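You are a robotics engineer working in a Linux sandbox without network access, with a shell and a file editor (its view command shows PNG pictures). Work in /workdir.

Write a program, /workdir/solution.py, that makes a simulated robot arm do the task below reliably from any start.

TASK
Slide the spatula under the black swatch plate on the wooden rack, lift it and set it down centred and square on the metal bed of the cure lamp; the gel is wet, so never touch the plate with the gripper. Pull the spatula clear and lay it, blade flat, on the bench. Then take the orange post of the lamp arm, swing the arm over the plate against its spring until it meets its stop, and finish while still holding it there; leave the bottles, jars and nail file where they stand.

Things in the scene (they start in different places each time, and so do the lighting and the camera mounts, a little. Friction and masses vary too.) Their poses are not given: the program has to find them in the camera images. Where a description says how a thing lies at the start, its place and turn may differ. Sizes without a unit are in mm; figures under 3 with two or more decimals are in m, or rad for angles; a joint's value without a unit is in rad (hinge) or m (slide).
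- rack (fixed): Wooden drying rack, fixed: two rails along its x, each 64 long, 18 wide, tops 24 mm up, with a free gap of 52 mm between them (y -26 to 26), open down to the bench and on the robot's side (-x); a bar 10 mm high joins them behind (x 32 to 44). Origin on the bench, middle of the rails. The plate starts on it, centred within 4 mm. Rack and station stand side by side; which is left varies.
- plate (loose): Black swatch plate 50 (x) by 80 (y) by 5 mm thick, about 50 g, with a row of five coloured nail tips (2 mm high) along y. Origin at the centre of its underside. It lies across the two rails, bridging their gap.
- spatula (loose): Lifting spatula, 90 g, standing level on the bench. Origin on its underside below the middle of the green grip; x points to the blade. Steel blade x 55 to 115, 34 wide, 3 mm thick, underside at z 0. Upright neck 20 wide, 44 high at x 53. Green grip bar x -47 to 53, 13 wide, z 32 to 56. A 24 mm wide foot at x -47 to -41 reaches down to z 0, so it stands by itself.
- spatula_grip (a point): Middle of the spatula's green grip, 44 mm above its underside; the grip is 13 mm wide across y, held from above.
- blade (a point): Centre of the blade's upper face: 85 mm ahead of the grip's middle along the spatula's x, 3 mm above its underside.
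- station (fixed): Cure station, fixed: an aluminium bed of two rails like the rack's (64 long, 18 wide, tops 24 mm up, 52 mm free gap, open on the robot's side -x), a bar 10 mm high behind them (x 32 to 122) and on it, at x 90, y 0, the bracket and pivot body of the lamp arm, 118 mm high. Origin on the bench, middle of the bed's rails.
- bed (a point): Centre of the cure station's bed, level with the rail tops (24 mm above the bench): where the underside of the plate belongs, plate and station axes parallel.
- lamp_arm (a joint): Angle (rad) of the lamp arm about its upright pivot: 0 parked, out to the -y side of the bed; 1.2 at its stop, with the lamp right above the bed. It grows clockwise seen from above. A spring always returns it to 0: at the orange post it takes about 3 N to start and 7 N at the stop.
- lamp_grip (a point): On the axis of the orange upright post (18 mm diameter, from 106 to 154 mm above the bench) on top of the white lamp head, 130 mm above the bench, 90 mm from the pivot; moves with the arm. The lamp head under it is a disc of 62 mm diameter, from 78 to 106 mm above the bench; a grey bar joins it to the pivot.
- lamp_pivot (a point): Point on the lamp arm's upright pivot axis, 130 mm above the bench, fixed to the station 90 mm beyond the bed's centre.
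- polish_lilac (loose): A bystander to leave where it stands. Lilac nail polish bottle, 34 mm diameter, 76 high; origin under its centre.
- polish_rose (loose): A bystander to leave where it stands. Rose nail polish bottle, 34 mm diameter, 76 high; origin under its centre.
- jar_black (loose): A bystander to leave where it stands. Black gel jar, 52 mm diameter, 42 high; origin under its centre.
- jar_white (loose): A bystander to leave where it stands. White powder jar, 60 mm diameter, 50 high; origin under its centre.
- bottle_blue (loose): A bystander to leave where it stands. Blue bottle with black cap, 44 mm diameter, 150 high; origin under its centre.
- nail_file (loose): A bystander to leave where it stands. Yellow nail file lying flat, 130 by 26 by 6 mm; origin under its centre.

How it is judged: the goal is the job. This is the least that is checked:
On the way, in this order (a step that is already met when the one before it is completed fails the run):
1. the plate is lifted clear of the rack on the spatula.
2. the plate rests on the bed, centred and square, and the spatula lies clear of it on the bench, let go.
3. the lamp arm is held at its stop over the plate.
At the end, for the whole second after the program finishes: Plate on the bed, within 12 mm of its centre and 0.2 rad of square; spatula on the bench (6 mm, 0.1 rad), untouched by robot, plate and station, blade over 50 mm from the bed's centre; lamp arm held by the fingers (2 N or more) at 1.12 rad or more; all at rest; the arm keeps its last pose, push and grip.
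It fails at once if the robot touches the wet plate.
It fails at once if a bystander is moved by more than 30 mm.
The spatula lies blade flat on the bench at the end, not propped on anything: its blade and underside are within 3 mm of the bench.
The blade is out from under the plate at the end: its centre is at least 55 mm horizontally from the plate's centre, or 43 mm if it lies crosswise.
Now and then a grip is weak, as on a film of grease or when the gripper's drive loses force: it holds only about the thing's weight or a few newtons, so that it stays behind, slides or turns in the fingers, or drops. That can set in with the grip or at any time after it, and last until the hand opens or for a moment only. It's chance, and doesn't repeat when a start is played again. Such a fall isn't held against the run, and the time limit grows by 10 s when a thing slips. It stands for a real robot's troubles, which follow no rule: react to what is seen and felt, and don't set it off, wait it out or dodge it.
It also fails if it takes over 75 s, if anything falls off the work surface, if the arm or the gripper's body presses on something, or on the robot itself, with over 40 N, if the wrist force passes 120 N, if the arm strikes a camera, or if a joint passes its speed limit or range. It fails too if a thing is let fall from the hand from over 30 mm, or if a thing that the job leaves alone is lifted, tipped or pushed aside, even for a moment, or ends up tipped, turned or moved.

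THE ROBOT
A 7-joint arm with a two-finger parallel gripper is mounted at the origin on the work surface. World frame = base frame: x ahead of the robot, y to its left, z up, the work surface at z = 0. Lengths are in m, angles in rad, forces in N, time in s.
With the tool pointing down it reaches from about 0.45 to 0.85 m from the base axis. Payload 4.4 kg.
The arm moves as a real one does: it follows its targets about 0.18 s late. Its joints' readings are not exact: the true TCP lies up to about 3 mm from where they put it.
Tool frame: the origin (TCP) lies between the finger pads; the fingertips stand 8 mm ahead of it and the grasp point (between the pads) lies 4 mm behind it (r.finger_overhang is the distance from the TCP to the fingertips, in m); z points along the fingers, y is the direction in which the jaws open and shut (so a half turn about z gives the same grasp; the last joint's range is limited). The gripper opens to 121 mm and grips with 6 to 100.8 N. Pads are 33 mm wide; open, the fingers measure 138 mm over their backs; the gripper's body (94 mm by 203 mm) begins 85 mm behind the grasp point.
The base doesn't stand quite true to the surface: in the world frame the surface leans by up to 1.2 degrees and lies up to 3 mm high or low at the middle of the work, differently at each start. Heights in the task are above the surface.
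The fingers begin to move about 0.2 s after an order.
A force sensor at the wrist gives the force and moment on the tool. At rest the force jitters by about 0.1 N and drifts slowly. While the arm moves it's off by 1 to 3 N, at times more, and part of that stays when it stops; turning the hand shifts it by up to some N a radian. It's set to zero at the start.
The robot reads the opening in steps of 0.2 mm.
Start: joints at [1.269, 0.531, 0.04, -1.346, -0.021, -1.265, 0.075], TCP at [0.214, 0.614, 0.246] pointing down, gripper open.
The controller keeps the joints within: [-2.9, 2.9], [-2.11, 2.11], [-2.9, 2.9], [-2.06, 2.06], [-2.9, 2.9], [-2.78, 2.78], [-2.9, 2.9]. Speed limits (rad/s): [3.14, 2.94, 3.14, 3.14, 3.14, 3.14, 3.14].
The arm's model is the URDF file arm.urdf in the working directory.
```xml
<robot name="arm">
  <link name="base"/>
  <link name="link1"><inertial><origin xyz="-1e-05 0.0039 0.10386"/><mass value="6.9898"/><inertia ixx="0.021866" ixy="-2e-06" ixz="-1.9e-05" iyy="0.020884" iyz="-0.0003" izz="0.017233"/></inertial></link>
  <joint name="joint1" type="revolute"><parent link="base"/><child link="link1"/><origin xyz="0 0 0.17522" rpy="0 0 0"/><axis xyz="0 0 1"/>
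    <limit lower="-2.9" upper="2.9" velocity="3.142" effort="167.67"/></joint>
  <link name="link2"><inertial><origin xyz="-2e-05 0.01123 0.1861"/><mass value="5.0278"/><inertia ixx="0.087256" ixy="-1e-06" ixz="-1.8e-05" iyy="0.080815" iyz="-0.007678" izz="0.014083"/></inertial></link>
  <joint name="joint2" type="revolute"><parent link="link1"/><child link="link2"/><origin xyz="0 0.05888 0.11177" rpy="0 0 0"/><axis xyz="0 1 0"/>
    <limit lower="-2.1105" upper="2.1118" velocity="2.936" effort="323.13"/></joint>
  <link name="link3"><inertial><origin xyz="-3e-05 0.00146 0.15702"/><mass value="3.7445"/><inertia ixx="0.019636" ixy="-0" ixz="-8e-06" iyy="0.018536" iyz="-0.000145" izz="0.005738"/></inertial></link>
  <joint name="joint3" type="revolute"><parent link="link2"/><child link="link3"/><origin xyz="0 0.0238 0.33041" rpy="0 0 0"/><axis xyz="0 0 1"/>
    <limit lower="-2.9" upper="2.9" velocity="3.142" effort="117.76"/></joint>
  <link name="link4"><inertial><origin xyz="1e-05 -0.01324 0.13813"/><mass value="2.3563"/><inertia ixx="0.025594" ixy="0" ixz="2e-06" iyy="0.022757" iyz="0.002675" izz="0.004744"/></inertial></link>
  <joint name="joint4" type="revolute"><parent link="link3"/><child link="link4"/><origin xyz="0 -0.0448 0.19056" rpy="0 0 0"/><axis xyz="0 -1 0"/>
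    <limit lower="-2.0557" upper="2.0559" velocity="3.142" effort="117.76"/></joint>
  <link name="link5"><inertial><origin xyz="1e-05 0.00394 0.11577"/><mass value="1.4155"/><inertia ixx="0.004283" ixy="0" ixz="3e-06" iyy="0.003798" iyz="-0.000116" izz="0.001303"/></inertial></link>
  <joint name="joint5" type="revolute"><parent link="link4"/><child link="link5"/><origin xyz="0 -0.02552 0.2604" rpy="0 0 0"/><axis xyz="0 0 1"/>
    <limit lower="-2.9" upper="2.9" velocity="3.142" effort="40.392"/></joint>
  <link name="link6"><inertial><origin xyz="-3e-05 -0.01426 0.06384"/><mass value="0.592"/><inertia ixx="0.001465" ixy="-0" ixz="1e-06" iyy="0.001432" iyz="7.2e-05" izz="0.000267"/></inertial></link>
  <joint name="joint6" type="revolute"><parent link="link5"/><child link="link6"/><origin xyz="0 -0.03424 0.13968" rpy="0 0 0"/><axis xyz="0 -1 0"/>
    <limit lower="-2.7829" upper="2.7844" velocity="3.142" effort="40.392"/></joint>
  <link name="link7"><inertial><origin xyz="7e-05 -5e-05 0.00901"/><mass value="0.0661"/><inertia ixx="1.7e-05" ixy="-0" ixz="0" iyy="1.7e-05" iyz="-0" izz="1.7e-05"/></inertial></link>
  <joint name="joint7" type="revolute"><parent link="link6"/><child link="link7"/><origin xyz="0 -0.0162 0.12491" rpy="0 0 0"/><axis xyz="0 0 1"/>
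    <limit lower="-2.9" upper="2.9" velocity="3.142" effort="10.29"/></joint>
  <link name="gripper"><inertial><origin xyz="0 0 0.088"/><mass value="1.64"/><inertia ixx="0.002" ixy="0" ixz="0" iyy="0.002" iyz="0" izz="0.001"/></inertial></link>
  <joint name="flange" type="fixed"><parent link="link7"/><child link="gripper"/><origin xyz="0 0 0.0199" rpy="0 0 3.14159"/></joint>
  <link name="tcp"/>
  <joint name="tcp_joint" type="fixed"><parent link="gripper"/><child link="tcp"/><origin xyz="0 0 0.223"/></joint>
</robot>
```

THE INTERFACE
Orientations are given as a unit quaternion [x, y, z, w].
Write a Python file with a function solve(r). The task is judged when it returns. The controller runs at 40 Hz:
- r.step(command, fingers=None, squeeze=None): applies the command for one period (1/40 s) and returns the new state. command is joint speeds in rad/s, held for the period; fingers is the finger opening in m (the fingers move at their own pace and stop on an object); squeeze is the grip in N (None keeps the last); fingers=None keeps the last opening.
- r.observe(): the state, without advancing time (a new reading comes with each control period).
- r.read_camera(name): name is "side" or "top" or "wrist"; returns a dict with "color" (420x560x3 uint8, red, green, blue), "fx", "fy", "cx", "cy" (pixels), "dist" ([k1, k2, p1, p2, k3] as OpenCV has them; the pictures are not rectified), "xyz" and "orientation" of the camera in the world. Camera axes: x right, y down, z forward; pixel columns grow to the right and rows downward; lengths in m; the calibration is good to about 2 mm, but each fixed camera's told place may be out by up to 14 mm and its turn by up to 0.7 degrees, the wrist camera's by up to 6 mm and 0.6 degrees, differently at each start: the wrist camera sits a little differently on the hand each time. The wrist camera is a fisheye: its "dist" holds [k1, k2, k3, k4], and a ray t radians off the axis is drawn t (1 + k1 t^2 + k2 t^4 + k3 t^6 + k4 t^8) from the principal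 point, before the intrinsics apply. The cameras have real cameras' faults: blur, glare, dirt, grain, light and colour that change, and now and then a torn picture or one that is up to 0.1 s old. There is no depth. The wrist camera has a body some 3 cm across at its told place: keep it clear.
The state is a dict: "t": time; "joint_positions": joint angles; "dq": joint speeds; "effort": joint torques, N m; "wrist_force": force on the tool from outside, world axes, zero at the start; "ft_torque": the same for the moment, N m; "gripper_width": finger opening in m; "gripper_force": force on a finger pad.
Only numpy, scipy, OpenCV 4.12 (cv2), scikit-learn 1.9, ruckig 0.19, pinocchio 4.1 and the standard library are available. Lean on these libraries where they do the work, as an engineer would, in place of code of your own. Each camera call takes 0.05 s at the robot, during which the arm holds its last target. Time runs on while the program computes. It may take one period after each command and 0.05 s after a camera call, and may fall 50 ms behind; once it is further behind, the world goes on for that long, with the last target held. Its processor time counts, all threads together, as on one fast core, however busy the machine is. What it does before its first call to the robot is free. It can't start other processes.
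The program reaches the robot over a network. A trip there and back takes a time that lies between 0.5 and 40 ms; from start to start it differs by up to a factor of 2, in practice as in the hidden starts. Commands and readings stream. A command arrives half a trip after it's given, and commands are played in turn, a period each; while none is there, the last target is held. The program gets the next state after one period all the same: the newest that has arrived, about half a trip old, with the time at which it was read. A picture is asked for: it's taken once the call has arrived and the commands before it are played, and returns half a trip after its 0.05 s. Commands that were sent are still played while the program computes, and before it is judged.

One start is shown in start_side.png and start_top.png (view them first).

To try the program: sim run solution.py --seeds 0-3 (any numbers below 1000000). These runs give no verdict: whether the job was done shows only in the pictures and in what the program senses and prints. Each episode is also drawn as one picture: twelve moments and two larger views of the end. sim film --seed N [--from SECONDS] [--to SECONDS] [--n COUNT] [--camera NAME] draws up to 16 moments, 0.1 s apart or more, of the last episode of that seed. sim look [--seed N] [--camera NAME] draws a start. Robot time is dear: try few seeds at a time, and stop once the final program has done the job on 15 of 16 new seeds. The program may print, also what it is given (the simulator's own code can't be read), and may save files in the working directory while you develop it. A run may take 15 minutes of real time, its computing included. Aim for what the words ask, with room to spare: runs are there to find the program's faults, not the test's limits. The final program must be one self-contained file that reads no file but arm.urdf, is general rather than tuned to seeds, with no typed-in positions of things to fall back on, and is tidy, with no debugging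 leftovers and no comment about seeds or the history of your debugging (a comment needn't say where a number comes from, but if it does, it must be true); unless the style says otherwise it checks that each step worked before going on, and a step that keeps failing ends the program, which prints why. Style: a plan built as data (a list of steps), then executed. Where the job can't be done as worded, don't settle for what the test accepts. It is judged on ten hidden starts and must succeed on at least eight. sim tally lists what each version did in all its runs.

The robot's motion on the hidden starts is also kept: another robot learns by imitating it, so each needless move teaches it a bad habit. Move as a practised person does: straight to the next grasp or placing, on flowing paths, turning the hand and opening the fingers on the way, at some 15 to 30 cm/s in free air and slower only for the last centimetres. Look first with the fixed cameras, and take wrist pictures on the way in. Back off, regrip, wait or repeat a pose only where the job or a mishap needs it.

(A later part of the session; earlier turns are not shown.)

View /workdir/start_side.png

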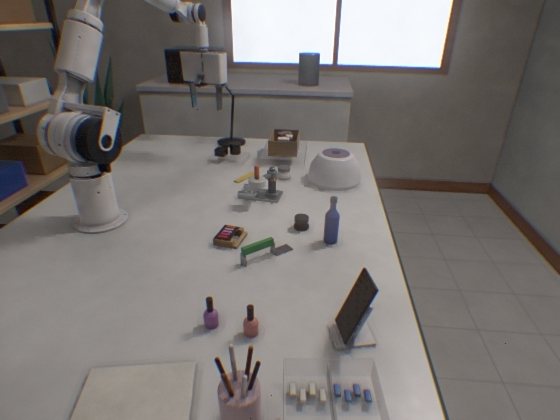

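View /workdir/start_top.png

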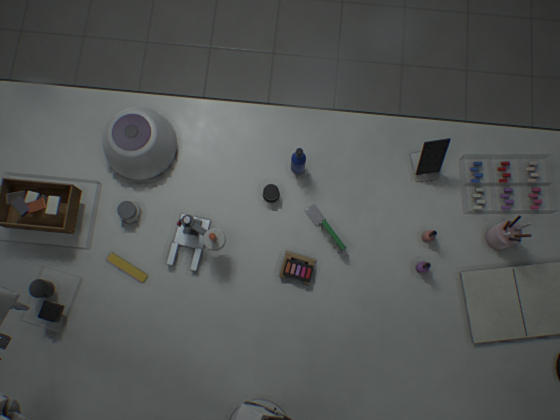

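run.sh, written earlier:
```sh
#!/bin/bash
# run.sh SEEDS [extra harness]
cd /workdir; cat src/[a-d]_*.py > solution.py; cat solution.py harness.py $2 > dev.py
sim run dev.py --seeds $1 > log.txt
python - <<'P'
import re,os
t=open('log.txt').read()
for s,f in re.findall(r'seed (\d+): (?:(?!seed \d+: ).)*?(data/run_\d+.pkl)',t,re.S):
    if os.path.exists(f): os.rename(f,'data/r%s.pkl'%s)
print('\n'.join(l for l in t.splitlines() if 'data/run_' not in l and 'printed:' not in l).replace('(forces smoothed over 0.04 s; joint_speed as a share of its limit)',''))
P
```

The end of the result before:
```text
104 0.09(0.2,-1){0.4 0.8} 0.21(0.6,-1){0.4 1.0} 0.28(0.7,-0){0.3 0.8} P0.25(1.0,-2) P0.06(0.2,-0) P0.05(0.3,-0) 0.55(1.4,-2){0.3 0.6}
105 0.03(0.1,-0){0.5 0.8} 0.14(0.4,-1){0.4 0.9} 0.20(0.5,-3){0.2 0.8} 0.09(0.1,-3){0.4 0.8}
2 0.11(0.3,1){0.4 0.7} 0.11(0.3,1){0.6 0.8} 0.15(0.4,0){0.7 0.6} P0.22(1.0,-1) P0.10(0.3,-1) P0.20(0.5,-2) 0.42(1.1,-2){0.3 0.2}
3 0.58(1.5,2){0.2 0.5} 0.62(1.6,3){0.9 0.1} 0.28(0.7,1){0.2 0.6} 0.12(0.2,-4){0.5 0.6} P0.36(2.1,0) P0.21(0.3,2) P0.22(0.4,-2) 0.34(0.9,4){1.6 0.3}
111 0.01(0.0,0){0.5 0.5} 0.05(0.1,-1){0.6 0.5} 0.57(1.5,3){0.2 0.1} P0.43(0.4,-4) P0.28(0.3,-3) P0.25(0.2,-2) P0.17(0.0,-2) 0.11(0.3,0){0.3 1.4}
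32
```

```bash
cd /workdir && wc -l src/*.py && cat src/a_head.py src/b_scene.py
```

```bash
cd /workdir && cat src/c_arm.py
```

```bash
cd /workdir && cat src/d_job.py; cat run.sh harness.py inj.sh summ.py
```

```text
  165 src/a_head.py
  415 src/b_scene.py
  400 src/c_arm.py
  470 src/d_job.py
 1450 total
"""Move the wet swatch plate to the cure lamp with the spatula, then swing the lamp over it.

Scene   finds the things in the pictures by fitting their edges, and keeps their poses, the lean
        of the bench and the errors of the camera mounts in one Kalman filter.
Arm     plays overlapping strokes of the hand as joint speeds.
Planner picks grasps and routes that the arm can reach and that clear everything.
Job     holds the steps; PLAN, at the end of the file, lists them and solve() executes the list.
"""
import functools
import itertools
from collections import deque, namedtuple

import cv2
import numpy as np
import pinocchio as pin
from scipy.linalg import block_diag

cv2.setNumThreads(1)
MM = 1e-3
DT = 1 / 40


class StepFailed(Exception):
    """A step did not have the effect it should have."""


class Slipped(StepFailed):
    """The spatula is no longer held the way it was taken."""


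class Bumped(StepFailed):
    """The hand, or what it holds, met something."""


def pose(x=0.0, y=0.0, z=0.0, yaw=0.0, pitch=0.0, roll=0.0):
    return pin.SE3(pin.rpy.rpyToMatrix(roll, pitch, yaw), np.array([x, y, z], float))


def coords(T):
    """The inverse of pose(): x, y, z, yaw, pitch, roll."""
    return np.r_[T.translation, pin.rpy.matrixToRpy(T.rotation)[::-1]]


def apply(T, points):
    return points @ T.rotation.T + T.translation


def wrap(angle):
    return (angle + np.pi) % (2 * np.pi) - np.pi


# ------------------------------------------------------------------ shapes (sizes in mm)

# A cue weighs log(red, green, blue) so that the part stands out from what surrounds it.
GREY = (0.0, 0.0, 0.0)                    # no cue: any change of colour counts as an edge
GREEN = (-1.0, 1.6, -0.6)
ORANGE = (1.3, -0.3, -1.0)
RED = (1.3, -0.7, -0.6)
BLACK = (-0.4, -0.3, -0.3)
LACQUER = (0.9, 0.0, 0.2)
PINK = (1.0, -1.6, 0.6)
BLUE = (-0.8, -0.5, 1.3)

Prism = namedtuple("Prism", "outline bottom top cue thin")


def box(x0, x1, y0, y1, bottom, top, cue=GREY, thin=False):
    return Prism([(x0, y0), (x1, y0), (x1, y1), (x0, y1)], bottom, top, cue, thin)


def disc(x, y, radius, bottom, top, cue=GREY, thin=True):
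    a = np.arange(16) * np.pi / 8
    return Prism(np.c_[x + radius * np.cos(a), y + radius * np.sin(a)], bottom, top, cue, thin)


def nail_tip(y):
    outline = [(-15, -5.5), (13, -5.5), (17, -2), (17, 2), (13, 5.5), (-15, 5.5)]
    return Prism(np.array(outline) + (0, y), 5, 7, LACQUER, True)


class Shape:
    """Upright convex prisms, with their faces and points along their edges. Of a coloured or
    thin part only the outline is looked for in a picture; a part whose cue is None only hides."""

    def __init__(self, *prisms, spacing=5.0):
        planes, self.first_plane, rows, boxes = [], [], [], []
        up = np.array([0.0, 0.0, 1.0])
        for part in prisms:
            low = np.c_[part.outline, np.full(len(part.outline), float(part.bottom))]
            high = low + up * (part.top - part.bottom)
            sides = np.cross(np.roll(low, -1, 0) - low, up)
            sides /= np.linalg.norm(sides, axis=1, keepdims=True)
            boxes.append([low.min(0), high.max(0)])
            self.first_plane.append(len(planes))
            planes += [[*n, n @ p] for n, p in zip([*sides, up, -up], [*low, high[0], low[0]])]
            kind = [*(part.cue or GREY), part.cue is not None, part.thin or part.cue != GREY]
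            for i in range(len(low)):
                j = (i + 1) % len(low)
                for a, b, n1, n2 in ((low[i], low[j], sides[i], -up), (high[i], high[j], sides[i], up),
                                     (low[j], high[j], sides[i], sides[j])):
                    length = np.linalg.norm(b - a)
                    count = max(1, round(length / spacing * (3 if part.cue in (RED, GREEN) and length < 15 else 1)))
                    rows += [[*(a + (b - a) * (k + 0.5) / count) * MM, *(b - a) / length, *n1, *n2, *kind]
                             for k in range(count)]
        rows = np.array(rows)
        self.planes = np.array(planes) * [1, 1, 1, MM]
        self.boxes = np.array(boxes) * MM
        self.point, self.along, self.face1, self.face2, self.cue = np.split(rows[:, :15], 5, axis=1)
        self.shown, self.outline_only = rows[:, 15] > 0, rows[:, 16] > 0
        self.centre = self.point[self.shown].mean(0) if self.shown.any() else self.point.mean(0)
        cells = np.round(self.point / (14 * MM))
        self.cloud = self.point[np.unique(cells, axis=0, return_index=True)[1]]

    def hides(self, eye, points):
        """Which of the points lie behind this shape, seen from eye."""
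        normal, offset = self.planes[:, :3], self.planes[:, 3] - 0.2 * MM
        rate = normal @ (points - eye).T
        t = (offset - normal @ eye)[:, None] / np.where(np.abs(rate) < 1e-9, 1e-9, rate)
        enter = np.maximum.reduceat(np.where(rate <= -1e-9, t, 0.0), self.first_plane)
        leave = np.minimum.reduceat(np.where(rate > -1e-9, t, 1.0), self.first_plane)
        return (enter < np.minimum(leave, 1.0)).any(0)


RAIL_TOP = 24 * MM
BLADE_TOP = 3 * MM
BLADE_REACH = 89 * MM                     # of the plate's centre on the blade, from the spatula's origin
GRIP_MIDDLE = np.array([3, 0, 48]) * MM
LAMP_RADIUS = 90 * MM
LAMP_STOP = 1.2
PIVOT = pose(x=LAMP_RADIUS)
POST_MIDDLE = np.array([-LAMP_RADIUS, 0, 130 * MM])


def lamp_at(angle):
    """The lamp arm's frame in the station's: under the pivot, x pointing from the post to the pivot."""
    return PIVOT * pose(yaw=LAMP_STOP - angle)


def parked(part):
    """A part of the lamp arm, placed as it lies in the station's frame at the start."""
    outline = apply(lamp_at(0), np.c_[part.outline, np.zeros(len(part.outline))] * MM)
    return part._replace(outline=outline[:, :2] / MM)


def rails(cue):
    return box(-32, 32, 26, 44, 0, 24, cue), box(-32, 32, -44, -26, 0, 24, cue)


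SHAPES = {
    "rack": Shape(*rails(ORANGE), box(32, 44, -44, 44, 0, 10, ORANGE)),
    "plate": Shape(box(-25, 25, -40, 40, 0, 5, BLACK), *map(nail_tip, (-30, -15, 0, 15, 30))),
    "spatula": Shape(box(55, 115, -17, 17, 0, 3, thin=True), box(51, 55, -10, 10, 0, 44, thin=True),
                     box(-47, 53, -6.5, 6.5, 32, 56, GREEN), box(-47, -41, -12, 12, 0, 32, thin=True),
                     box(49, 53, -6.5, 6.5, 44.5, 56, GREEN), spacing=4.0),
    "station": Shape(*rails(GREY), box(32, 122, -44, 44, 0, 10, thin=True),
                     box(67, 113, -23, 23, 10, 16, None), disc(90, 0, 14, 16, 92, None),
                     disc(90, 0, 16.5, 92, 110), disc(90, 0, 10, 114, 118),
                     box(73.5, 83.5, 19, 29, 90, 102, RED), box(85, 93, 19.5, 28.5, 90, 100, BLACK),
                     parked(disc(-90, 0, 31, 78, 106)), parked(disc(-90, 0, 9, 106, 154, ORANGE)),
                     parked(box(-59, -17, -9.5, 9.5, 96, 106, thin=True))),
}
JAR = Shape(disc(0, 0, 28, 0, 44, None))
BOTTLE = Shape(disc(0, 0, 24, 0, 152, None))


# ------------------------------------------------------------------ seeing

class View:
    """One picture, as smoothed log colour and its gradients, with its lens."""

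    def __init__(self, camera, shot, opening):
        self.camera, self.opening = camera, opening
        self.told = pin.XYZQUATToSE3(np.r_[shot["xyz"], shot["orientation"]])
        self.K = np.array([[shot["fx"], 0, shot["cx"]], [0, shot["fy"], shot["cy"]], [0, 0, 1.0]])
        self.dist = np.asarray(shot["dist"], float)
        colour = shot["color"]
        white = np.maximum(np.median(colour[100:250:6, 140:420:6].reshape(-1, 3), 0), 10)
        table = np.log(np.arange(256)[:, None] / white + 0.25).astype(np.float32)
        self.log = cv2.GaussianBlur(cv2.LUT(colour, table[:, None]), (5, 5), 1.1 if camera == "wrist" else 0.6)
        self.slope = [cv2.Sobel(self.log, cv2.CV_32F, dx, 1 - dx, scale=1 / 8) for dx in (1, 0)]
        self.contrast = 0.03 if camera == "wrist" else 0.05     # a response that counts as half an edge
        self.smear = 0.0                   # how far things may be smeared by the camera's motion
        self.size = np.array(colour.shape[1::-1])

    def project(self, points):
        """Pixels of points in the camera's frame, and their derivatives by those points."""
        args = points.reshape(-1, 1, 3), np.zeros(3), np.zeros(3), self.K, self.dist
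        fisheye = self.camera == "wrist"
        pixels, jacobian = (cv2.fisheye.projectPoints if fisheye else cv2.projectPoints)(*args)
        return pixels.reshape(-1, 2), (jacobian[:, 11:14] if fisheye else jacobian[:, 3:6]).reshape(-1, 2, 3)

    def rays(self, pixels):
        undistort = cv2.fisheye.undistortPoints if self.camera == "wrist" else cv2.undistortPoints
        flat = undistort(np.asarray(pixels, float).reshape(-1, 1, 2), self.K, self.dist).reshape(-1, 2)
        return np.c_[flat, np.ones(len(flat))]

    def response(self, edges, offsets):
        """How strongly the picture shows each edge at pixel offsets (1 or n, m, 2) from its place,
        and by how much it gets lighter inwards there."""
        where = (edges.pixel[:, None] + offsets).astype(np.float32)
        gx, gy = (cv2.remap(g, where, None, cv2.INTER_LINEAR) for g in self.slope)
        nx, ny = edges.normal.astype(np.float32).T[:, :, None, None]
        inward = -(gx * nx + gy * ny)
        coloured = np.maximum(inward @ edges.cue.astype(np.float32)[:, :, None], 0)[..., 0]
        plain = np.sqrt(np.einsum("nmc,nmc->nm", inward, inward))
        return np.where(edges.cue.any(1)[:, None], coloured, plain), inward[..., 1]

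    def hand(self):
        """What the hand hides from the wrist camera."""
        half = round(self.opening / MM / 2)
        if half not in HAND_MASKS:
            HAND_MASKS[half] = Shape(box(-27, 27, -105, 105, -200, -89, None), spacing=1e3,
                                     *(box(-20, 20, y - 8, y + 8, -89, 10, None) for y in (half + 6, -half - 6)))
        return HAND_MASKS[half]


HAND_MASKS = {}
Edges = namedtuple("Edges", "pixel normal cue jacobian share")
Fit = namedtuple("Fit", "shift covariance support surprise")
MIN_EDGES = 20
DEPTH_ERROR = {"plate": 0.015, "rack": 0.04, "station": 0.03, "spatula": 0.03}     # as a share of the distance
EDGE_NOISE = 1.5                          # pixels


def spread(xy, z, yaw, tilt):
    """Standard deviations in a twist's order, from mm and degrees."""
    return np.r_[np.array([xy, xy, z]) * MM, np.radians([tilt, tilt, yaw])]


class Scene:
    """A tree of frames with one error-state Kalman filter over all their poses."""

    FRAMES = ("bench", "top", "side", "hand", "wrist", "rack", "station", "spatula", "plate")

    def __init__(self):
        self.slot = {name: slice(6 * i, 6 * i + 6) for i, name in enumerate(self.FRAMES)}
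        self.P = np.zeros((6 * len(self.FRAMES),) * 2)
        self.parent, self.local = {}, {}
        self.bystanders, self.last_seen_from = [], None
        self.put("bench", None, pose(), spread(0, 2, 0, 0.6))
        pivot = pose(x=-0.55).action        # the bench leans about the middle of the work
        self.P[self.slot["bench"], self.slot["bench"]] = \
            np.linalg.inv(pivot) @ self.P[self.slot["bench"], self.slot["bench"]] @ np.linalg.inv(pivot).T

    def put(self, name, parent, local, sigma):
        """Place a frame afresh, forgetting what was known of it."""
        s = self.slot[name]
        self.parent[name], self.local[name] = parent, local
        self.P[s, :] = self.P[:, s] = 0
        self.P[s, s] = np.diag(sigma ** 2)

    def loosen(self, name, sigma):
        self.P[self.slot[name], self.slot[name]] += np.diag(sigma ** 2)

    def attach(self, name, parent, sigma, **fixed):
        """Let a frame ride on another from now on, which fixes some of its coordinates."""
        s = self.slot[name]
        F = np.eye(len(self.P))
        F[s] = self.sensitivity(parent, name)
        place = dict(zip(("x", "y", "z", "yaw", "pitch", "roll"), coords(self.between(parent, name))))
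        for i, key in enumerate(("x", "y", "z", "roll", "pitch", "yaw")):
            if key in fixed:
                F[s.start + i] = 0
        self.parent[name], self.local[name] = parent, pose(**{**place, **fixed})
        self.P = F @ self.P @ F.T
        self.loosen(name, sigma)

    def world(self, name):
        return pose() if name is None else self.world(self.parent[name]) * self.local[name]

    def in_hand(self, name):
        return name == "hand" or (name is not None and self.in_hand(self.parent[name]))

    def between(self, base, name):
        return self.world(base).actInv(self.world(name))

    def sensitivity(self, base, name):
        """Derivative of the pose of name, seen from base, by the filter's state."""
        A = np.zeros((6, len(self.P)))
        for frame, sign in ((name, 1), (base, -1)):
            while frame is not None:
                A[:, self.slot[frame]] += sign * self.between(name, frame).action
                frame = self.parent[frame]
        return A

    def covariance(self, name):
        A = self.sensitivity(None, name)
        return A @ self.P @ A.T

    def edges(self, view, name, hidden=True):
        """The points on a thing's edges that the camera should see."""
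        shape, T = SHAPES[name], self.between(view.camera, name)
        eye = T.inverse().translation
        sight = eye - shape.point
        front1, front2 = (np.einsum("ij,ij->i", sight, f) > 0 for f in (shape.face1, shape.face2))
        index = np.flatnonzero(shape.shown & np.where(shape.outline_only, front1 != front2, front1 | front2))
        index = index[~shape.hides(eye, shape.point[index])]
        total = len(index)
        index = index[apply(T, shape.point[index])[:, 2] > 0.03]
        others = {other: SHAPES[other] for other in SHAPES if hidden and other != name and other in self.local}
        if view.camera == "wrist":
            others["hand"] = view.hand()
        for other, blocker in others.items():
            B = self.between(other, name)
            if len(index) and (other == "hand" or np.linalg.norm(B.translation) < 0.3):
                index = index[~blocker.hides(apply(B, eye), apply(B, shape.point[index]))]
        if len(index) < MIN_EDGES:
            return None
        points = shape.point[index]
        pixel, derivative = view.project(apply(T, points))
        derivative = derivative @ T.rotation
        tangent = np.einsum("nij,nj->ni", derivative, shape.along[index])
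        length = np.linalg.norm(tangent, axis=1)
        normal = tangent[:, ::-1] * [1, -1] / np.maximum(length, 1e-9)[:, None]
        push = np.einsum("ni,nij->nj", normal, derivative)
        outward = np.sign(np.einsum("nj,nj->n", push, shape.face1[index] + shape.face2[index]))[:, None]
        normal, push = normal * outward, push * outward
        keep = (length > 0.4 * np.linalg.norm(push, axis=1)) & ((pixel > 6) & (pixel < view.size - 6)).all(1)
        if keep.sum() < MIN_EDGES:
            return None
< truncated lines 326-331 >
...mera, name)
        G = view.project(apply(T, centre))[1][0] @ T.rotation @ np.c_[np.eye(3), -pin.skew(centre)]
        C = G @ S @ G.T + 0.25 * np.eye(2)
        reach = np.minimum(3 * np.sqrt(np.diag(C)) + 1, 45)
        step = max(1.0, reach.max() / 12)
        shifts = np.stack(np.meshgrid(*(np.arange(-(r // step), r // step + 1) * step for r in reach)), -1)
        shifts = shifts.reshape(-1, 2)
        stride = 1 + len(edges.pixel) * len(shifts) // 40000
        response = view.response(Edges(*(a[::stride] for a in edges[:4]), edges.share), shifts[None])[0]
        score = (response / (response + view.contrast)).mean(0)
        gain = np.linalg.inv(C)
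        best = np.argmax(score - 0.006 * np.einsum("mi,ij,mj->m", shifts, gain, shifts))
        return score[best], S @ G.T @ gain @ shifts[best]

    def refine(self, view, name, S):
        """Fit a thing's edges to the picture, starting from its pose with covariance S."""
        edges = self.edges(view, name)
        if edges is None or edges.share < 0.3:
            return None
        shift, home = self.match(view, name, edges, S)[1], self.local[name]
        reach = np.arange(-6, 6.1, 0.5)
        # Blur moves every edge a little towards its dark side, and shadows and dim side faces
        # make outlines grow or shrink. Both are fitted along with the pose.
        prior = block_diag(np.linalg.inv(S), np.eye(2) / 0.7 ** 2)
        bias = np.zeros(2)
        for widths in ((3.0, 2.2), (1.8, 1.4, 1.2)):
            self.local[name], start = home * pin.exp6(shift), shift
            edges = self.edges(view, name)
            self.local[name] = home
            if edges is None:
                return None
            profile, lighter = view.response(edges, edges.normal[:, None] * reach[:, None])
            before, at, after = profile[:, :-2], profile[:, 1:-1], profile[:, 2:]
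            strength = np.where((at >= before) & (at > after), at ** 2 / (at ** 2 + view.contrast ** 2), 0)
            peak = reach[1:-1] + 0.25 * (after - before) / np.maximum(2 * at - before - after, 1e-6)
            peak = np.clip(peak, -7, 7) + (edges.jacobian @ start)[:, None]
            darkwards = np.tanh(lighter[:, 1:-1] / 0.08)
            rows = np.arange(len(peak))
            for width in widths:
                miss = peak - (edges.jacobian @ shift)[:, None] - bias[0] * darkwards - bias[1]
                weight = strength * np.exp(-0.5 * np.minimum((miss / width) ** 2, 50))
                best = np.argmax(weight * at ** 0.5, 1)
                weight = weight[rows, best]
                J = np.c_[edges.jacobian, darkwards[rows, best], np.ones(len(rows))]
                weighted = J.T * weight / EDGE_NOISE ** 2
                information = weighted @ J + prior
                shift, bias = np.split(np.linalg.solve(information, weighted @ peak[rows, best]), [6])
        return Fit(shift, np.linalg.inv(information)[:6, :6], weight.mean(), shift @ prior[:6, :6] @ shift)

    def weigh(self, view, name, P):
        """Fit a thing, given the state's covariance; also returns the covariance of its pose
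        and the gain from that pose to the state."""
        A = self.sensitivity(view.camera, name)
        centre = SHAPES[name].centre
        eye = self.between(name, view.camera).translation - centre
        about = pose(*centre).action
        blur = np.diag(spread(2.5, 2.5, 0.4, 1.5) ** 2)        # what edges get wrong however many there are
        blur[:3, :3] = blur[:3, :3] * (eye @ eye) + DEPTH_ERROR[name] ** 2 * np.outer(eye, eye)
        if not self.in_hand(name):
            blur[:3, :3] += view.smear ** 2 * np.eye(3)
        S = A @ P @ A.T + about @ blur @ about.T
        return self.refine(view, name, S), S, P @ A.T @ np.linalg.inv(S)

    def measure(self, view, name, least_support=0.33):
        """Update the filter with a thing's edges. True if it was seen where it may be,
        False if it was not, None if it is out of sight."""
        centre = self.between(view.camera, name).act(SHAPES[name].centre)
        if centre[2] < np.cos(0.95) * np.linalg.norm(centre):       # too far out in the picture
            return None
        fit, S, gain = self.weigh(view, name, self.P)
        if fit is None:
            return None
        if fit.support < least_support or fit.surprise > 30:
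            return False
        self.P = self.P - gain @ (S - fit.covariance) @ gain.T
        self.P = (self.P + self.P.T) / 2
        step = gain @ fit.shift
        for frame in self.local:
            self.local[frame] = self.local[frame] * pin.exp6(step[self.slot[frame]])
        return True

    def slip(self, view):
        """How far the held spatula has moved in the hand, as a multiple of what the pictures resolve.
        It goes by the plate, if that is on the blade; infinite if the edges cannot be made out."""
        witness = "plate" if self.in_hand("plate") else "spatula"
        edges = self.edges(view, witness)
        if edges is None or edges.share < 0.5:         # the blade is under the plate: nothing to go by
            return 0.0
        s = self.slot["spatula"]
        pinch = pose(*self.between("spatula", "hand").translation).action
        P = self.P.copy()
        P[s, s] += pinch @ np.diag([0.005, 0, 0.005, 0, 0.12, 0]) ** 2 @ pinch.T
        fit, _, gain = self.weigh(view, witness, P)
        if fit is None or fit.support < 0.33:
            return np.inf
        blade = np.array([BLADE_REACH, 0, 0])
        shift = pin.exp6((gain @ fit.shift)[s]).act(blade) - blade
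        sight = blade - self.between("spatula", "wrist").translation
        sight /= np.linalg.norm(sight)
        across, depth = np.linalg.norm(np.cross(sight, shift)), sight @ shift
        self.last_slip = across * 1e3, depth * 1e3
        return np.hypot(across / 0.006, depth / 0.009) if witness == "plate" else np.hypot(across / 0.0026, depth / 0.04)

    def on_bench(self, view, pixels, height):
        """Where the rays through some pixels are at a height above the bench."""
        T = self.between("bench", view.camera)
        rays = view.rays(pixels) @ T.rotation.T
        return T.translation + rays * ((height - T.translation[2]) / np.minimum(rays[:, 2], -1e-3))[:, None]

    def patches(self, view, image, height, count):
        """The strongest patches of a score image within the arm's range, as points on the bench."""
        image = cv2.GaussianBlur(image, (0, 0), 1.2)
        image -= np.median(image[::4, ::4])
        labels = cv2.connectedComponents((image > 0.12).astype(np.uint8))[1]
        found = []
        for label in np.argsort(-np.bincount(labels.ravel())[1:])[:40] + 1:
            rows, columns = np.nonzero(labels == label)
            value = image[rows, columns]
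            core = value > 0.5 * value.max()
            points = self.on_bench(view, np.c_[columns, rows][core], height)
            x, y, _ = points.mean(0)
            if 0.2 < x < 0.9 and abs(y) < 0.42:
                found.append((value.max() * min(core.sum(), 30) ** 0.5, points))
        return [points for _, points in sorted(found, key=lambda item: -item[0])[:count]]

    def rate(self, view, name, play, hidden=False):
        """How well a picture shows a thing's edges within some mm of where it is taken to be."""
        edges = self.edges(view, name, hidden)
        return self.match(view, name, edges, np.diag(spread(play, play, 0.1, 0.1) ** 2))[0] if edges else 0.0

    def choose(self, view, name, guesses, rating):
        """Put a thing at the best rated of some poses on the bench, guessed from a picture."""
        if not guesses:
            raise StepFailed(f"the {name} is not to be seen")
        self.put(name, "bench", pose(), spread(4, 0.2, 3, 0.1))
        scores = []
        for guess in guesses:
            self.local[name] = guess
            scores.append(rating())
        self.local[name] = guesses[np.argmax(scores)]
        self.scored = scores
        # A guess shares the error of the camera's pose.
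        s = self.slot[name]
        F = np.eye(len(self.P))
        F[s] -= np.diag([1, 1, 0, 0, 0, 1]) @ self.sensitivity(view.camera, name)
        F[s, s] = np.eye(6)
        self.P = F @ self.P @ F.T

    def find_spatula(self, view, *witnesses, expected=()):
        """Find the green grip; the edges of blade, neck and foot tell which way it points."""
        guesses = list(expected)
        for points in self.patches(view, view.log @ np.float32(GREEN), GRIP_MIDDLE[2], 2):
            middle = points.mean(0)
            axis = np.linalg.svd(points - middle, full_matrices=False)[2][0]
            ends = np.percentile((points - middle) @ axis, [1, 99])
            lacking = max(0.0, 0.1 - np.ptp(ends)) / 2
            slides = (0.0,) if lacking < 0.008 else (-lacking, 0.0, lacking)
            for sign, slide in itertools.product((1, -1), slides):
                x, y, _ = middle + axis * (ends.mean() + slide - sign * GRIP_MIDDLE[0])
                guesses.append(pose(x, y, yaw=np.arctan2(sign * axis[1], sign * axis[0])))
        self.choose(view, "spatula", guesses, lambda: self.rate(view, "spatula", 2.5, True)
                    + sum(self.rate(other, "spatula", 4, True) for other in witnesses))

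    def find_plate(self, view):
        """After a mishap: is the plate on the bed, on the rack or on the blade? True if it is found."""
        last = self.parent["plate"]
        for support, rest in (("station", pose(z=RAIL_TOP)), ("rack", pose(z=RAIL_TOP)),
                              ("spatula", pose(x=BLADE_REACH, z=BLADE_TOP))):
            P, frames = self.P.copy(), dict(self.local)
            self.put("plate", support, rest, spread(8, 0.3, 1, 0.3))
            turns = [rest * pose(yaw=yaw) for yaw in np.arange(-0.6, 0.65, 0.1)]
            scores = []
            for self.local["plate"] in turns:
                scores.append(self.rate(view, "plate", 8, True))
            self.local["plate"] = turns[np.argmax(scores)]
            self.loosen("plate", spread(0, 0, 4, 0))
            if self.measure(view, "plate", 0.38):
                x, y, _ = self.local["plate"].translation - rest.translation
                if abs(x) < 0.026 and abs(y) < 0.015:
                    return True
            self.P, self.local = P, frames
            self.parent["plate"] = last
        return False

    def survey(self, top, side):
        """Find everything in the fixed cameras' pictures."""
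        for view in (top, side):
            self.put(view.camera, None, view.told, spread(7, 7, 0.35, 0.35))
        self.put("plate", "rack", pose(z=RAIL_TOP), spread(2.5, 0.1, 2, 0.1))
        pink = cv2.GaussianBlur(top.log @ np.float32(PINK), (0, 0), 2.0)
        self.choose(top, "rack", [pose(*points.mean(0)[:2], yaw=yaw) * pose(y=y)
                                  for points in self.patches(top, pink, RAIL_TOP + 0.007, 2)
                                  for yaw in np.arange(-0.36, 0.4, 0.12) for y in (0.005, 0.02)],
                    lambda: self.rate(top, "rack", 2.5) + self.rate(top, "plate", 2.5))
        post, rack = apply(lamp_at(0), POST_MIDDLE), self.local["rack"].translation
        posts = [points.mean(0) for points in self.patches(top, top.log @ np.float32(ORANGE), post[2], 8)]
        posts = [p for p in posts if np.linalg.norm((p - rack)[:2]) > 0.08][:3]
        self.choose(top, "station", [pose(*p[:2], yaw=yaw) * pose(*-post[:2])
                                     for p in posts for yaw in np.arange(-0.42, 0.45, 0.07)],
                    lambda: self.rate(top, "station", 2.5))
        for name in ("plate", "rack", "station"):
            if not self.measure(top, name):
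                raise StepFailed(f"the {name} is not to be seen")
        for name in ("station", "rack"):
            self.measure(side, name, 0.45)
        self.find_spatula(top, side)
        if not self.measure(top, "spatula", 0.45):
            raise StepFailed("the spatula is not to be seen")
        self.find_bystanders(top)

    def find_bystanders(self, view):
        """The blue bottle and the black jar: the bystanders that stand within the sweep of the work.
        They are kept in the camera's frame, so that they profit from what is learnt about its pose."""
        found = [(BOTTLE, points.mean(0)) for points in self.patches(view, view.log @ np.float32(BLUE), 0.055, 1)]
        radius = np.hypot(*np.mgrid[-13:14, -13:14]) * view.told.translation[2] / view.K[0, 0]
        inside, ring = radius < 0.024, (radius > 0.028) & (radius < 0.038)
        dark = cv2.filter2D(view.log.mean(2), -1, ring / ring.sum() - inside / inside.sum())
        work = np.array([apply(self.between("bench", name), SHAPES[name].centre) for name in ("rack", "station")])
        taken = np.array([*work, (self.local["station"] * PIVOT).translation, *(p for _, p in found)])
        for points in self.patches(view, np.maximum(dark, 0) ** 2 * 2, 0.03, 6):
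            middle = points.mean(0)
            apart = np.linalg.norm((taken - middle)[:, :2], axis=1).min()
            if np.ptp(points, axis=0).max() < 0.05 < apart and np.linalg.norm(middle - work.mean(0)) < 0.35:
                found.append((JAR, middle))
                break
        self.bystanders = [(shape, self.between("top", "bench") * pose(*p[:2])) for shape, p in found]

    def obstacles(self, *without):
        """Points on everything that stands on the bench, in the world."""
        clouds = [apply(self.world(name), shape.cloud) for name, shape in SHAPES.items() if name not in without]
        for shape, seen in self.bystanders:
            x, y, _ = (self.between("bench", "top") * seen).translation
            clouds.append(apply(self.world("bench") * pose(x, y), shape.cloud))
        return np.vstack(clouds)

    def adopt(self, view, mount, velocity):
        """Take the hand's pose from a wrist picture, which may be a little old."""
        hand = view.told * mount.inverse()
        if self.last_seen_from is not None:
            # The arm's readings err differently in each posture: what was seen from elsewhere counts less.
            way = pin.log6(self.last_seen_from.actInv(hand))
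            change = min(1.0, np.linalg.norm(way.linear) / 0.3 + np.linalg.norm(way.angular) / 2) ** 0.5
            about = self.local["bench"].actInv(pose(*hand.translation)).action
            self.P[self.slot["bench"], self.slot["bench"]] += \
                about @ np.diag(spread(2, 0.8, 0.25, 0.1) * change) ** 2 @ about.T
            for name in ("rack", "station"):
                self.loosen(name, spread(1.5, 0.2, 0.3, 0.03) * change)
        self.last_seen_from = hand
        self.put("hand", None, hand, spread(0.7, 0.7, 0.08, 0.08))
        self.P[self.slot["hand"], self.slot["hand"]] += 0.04 ** 2 * np.outer(velocity, velocity)
        view.smear = 0.015 * np.linalg.norm(velocity[:3] + np.cross(velocity[3:], [0.1, 0, 0.05]))
        if "wrist" not in self.local:
            self.put("wrist", "hand", mount, spread(3, 3, 0.3, 0.3))
```

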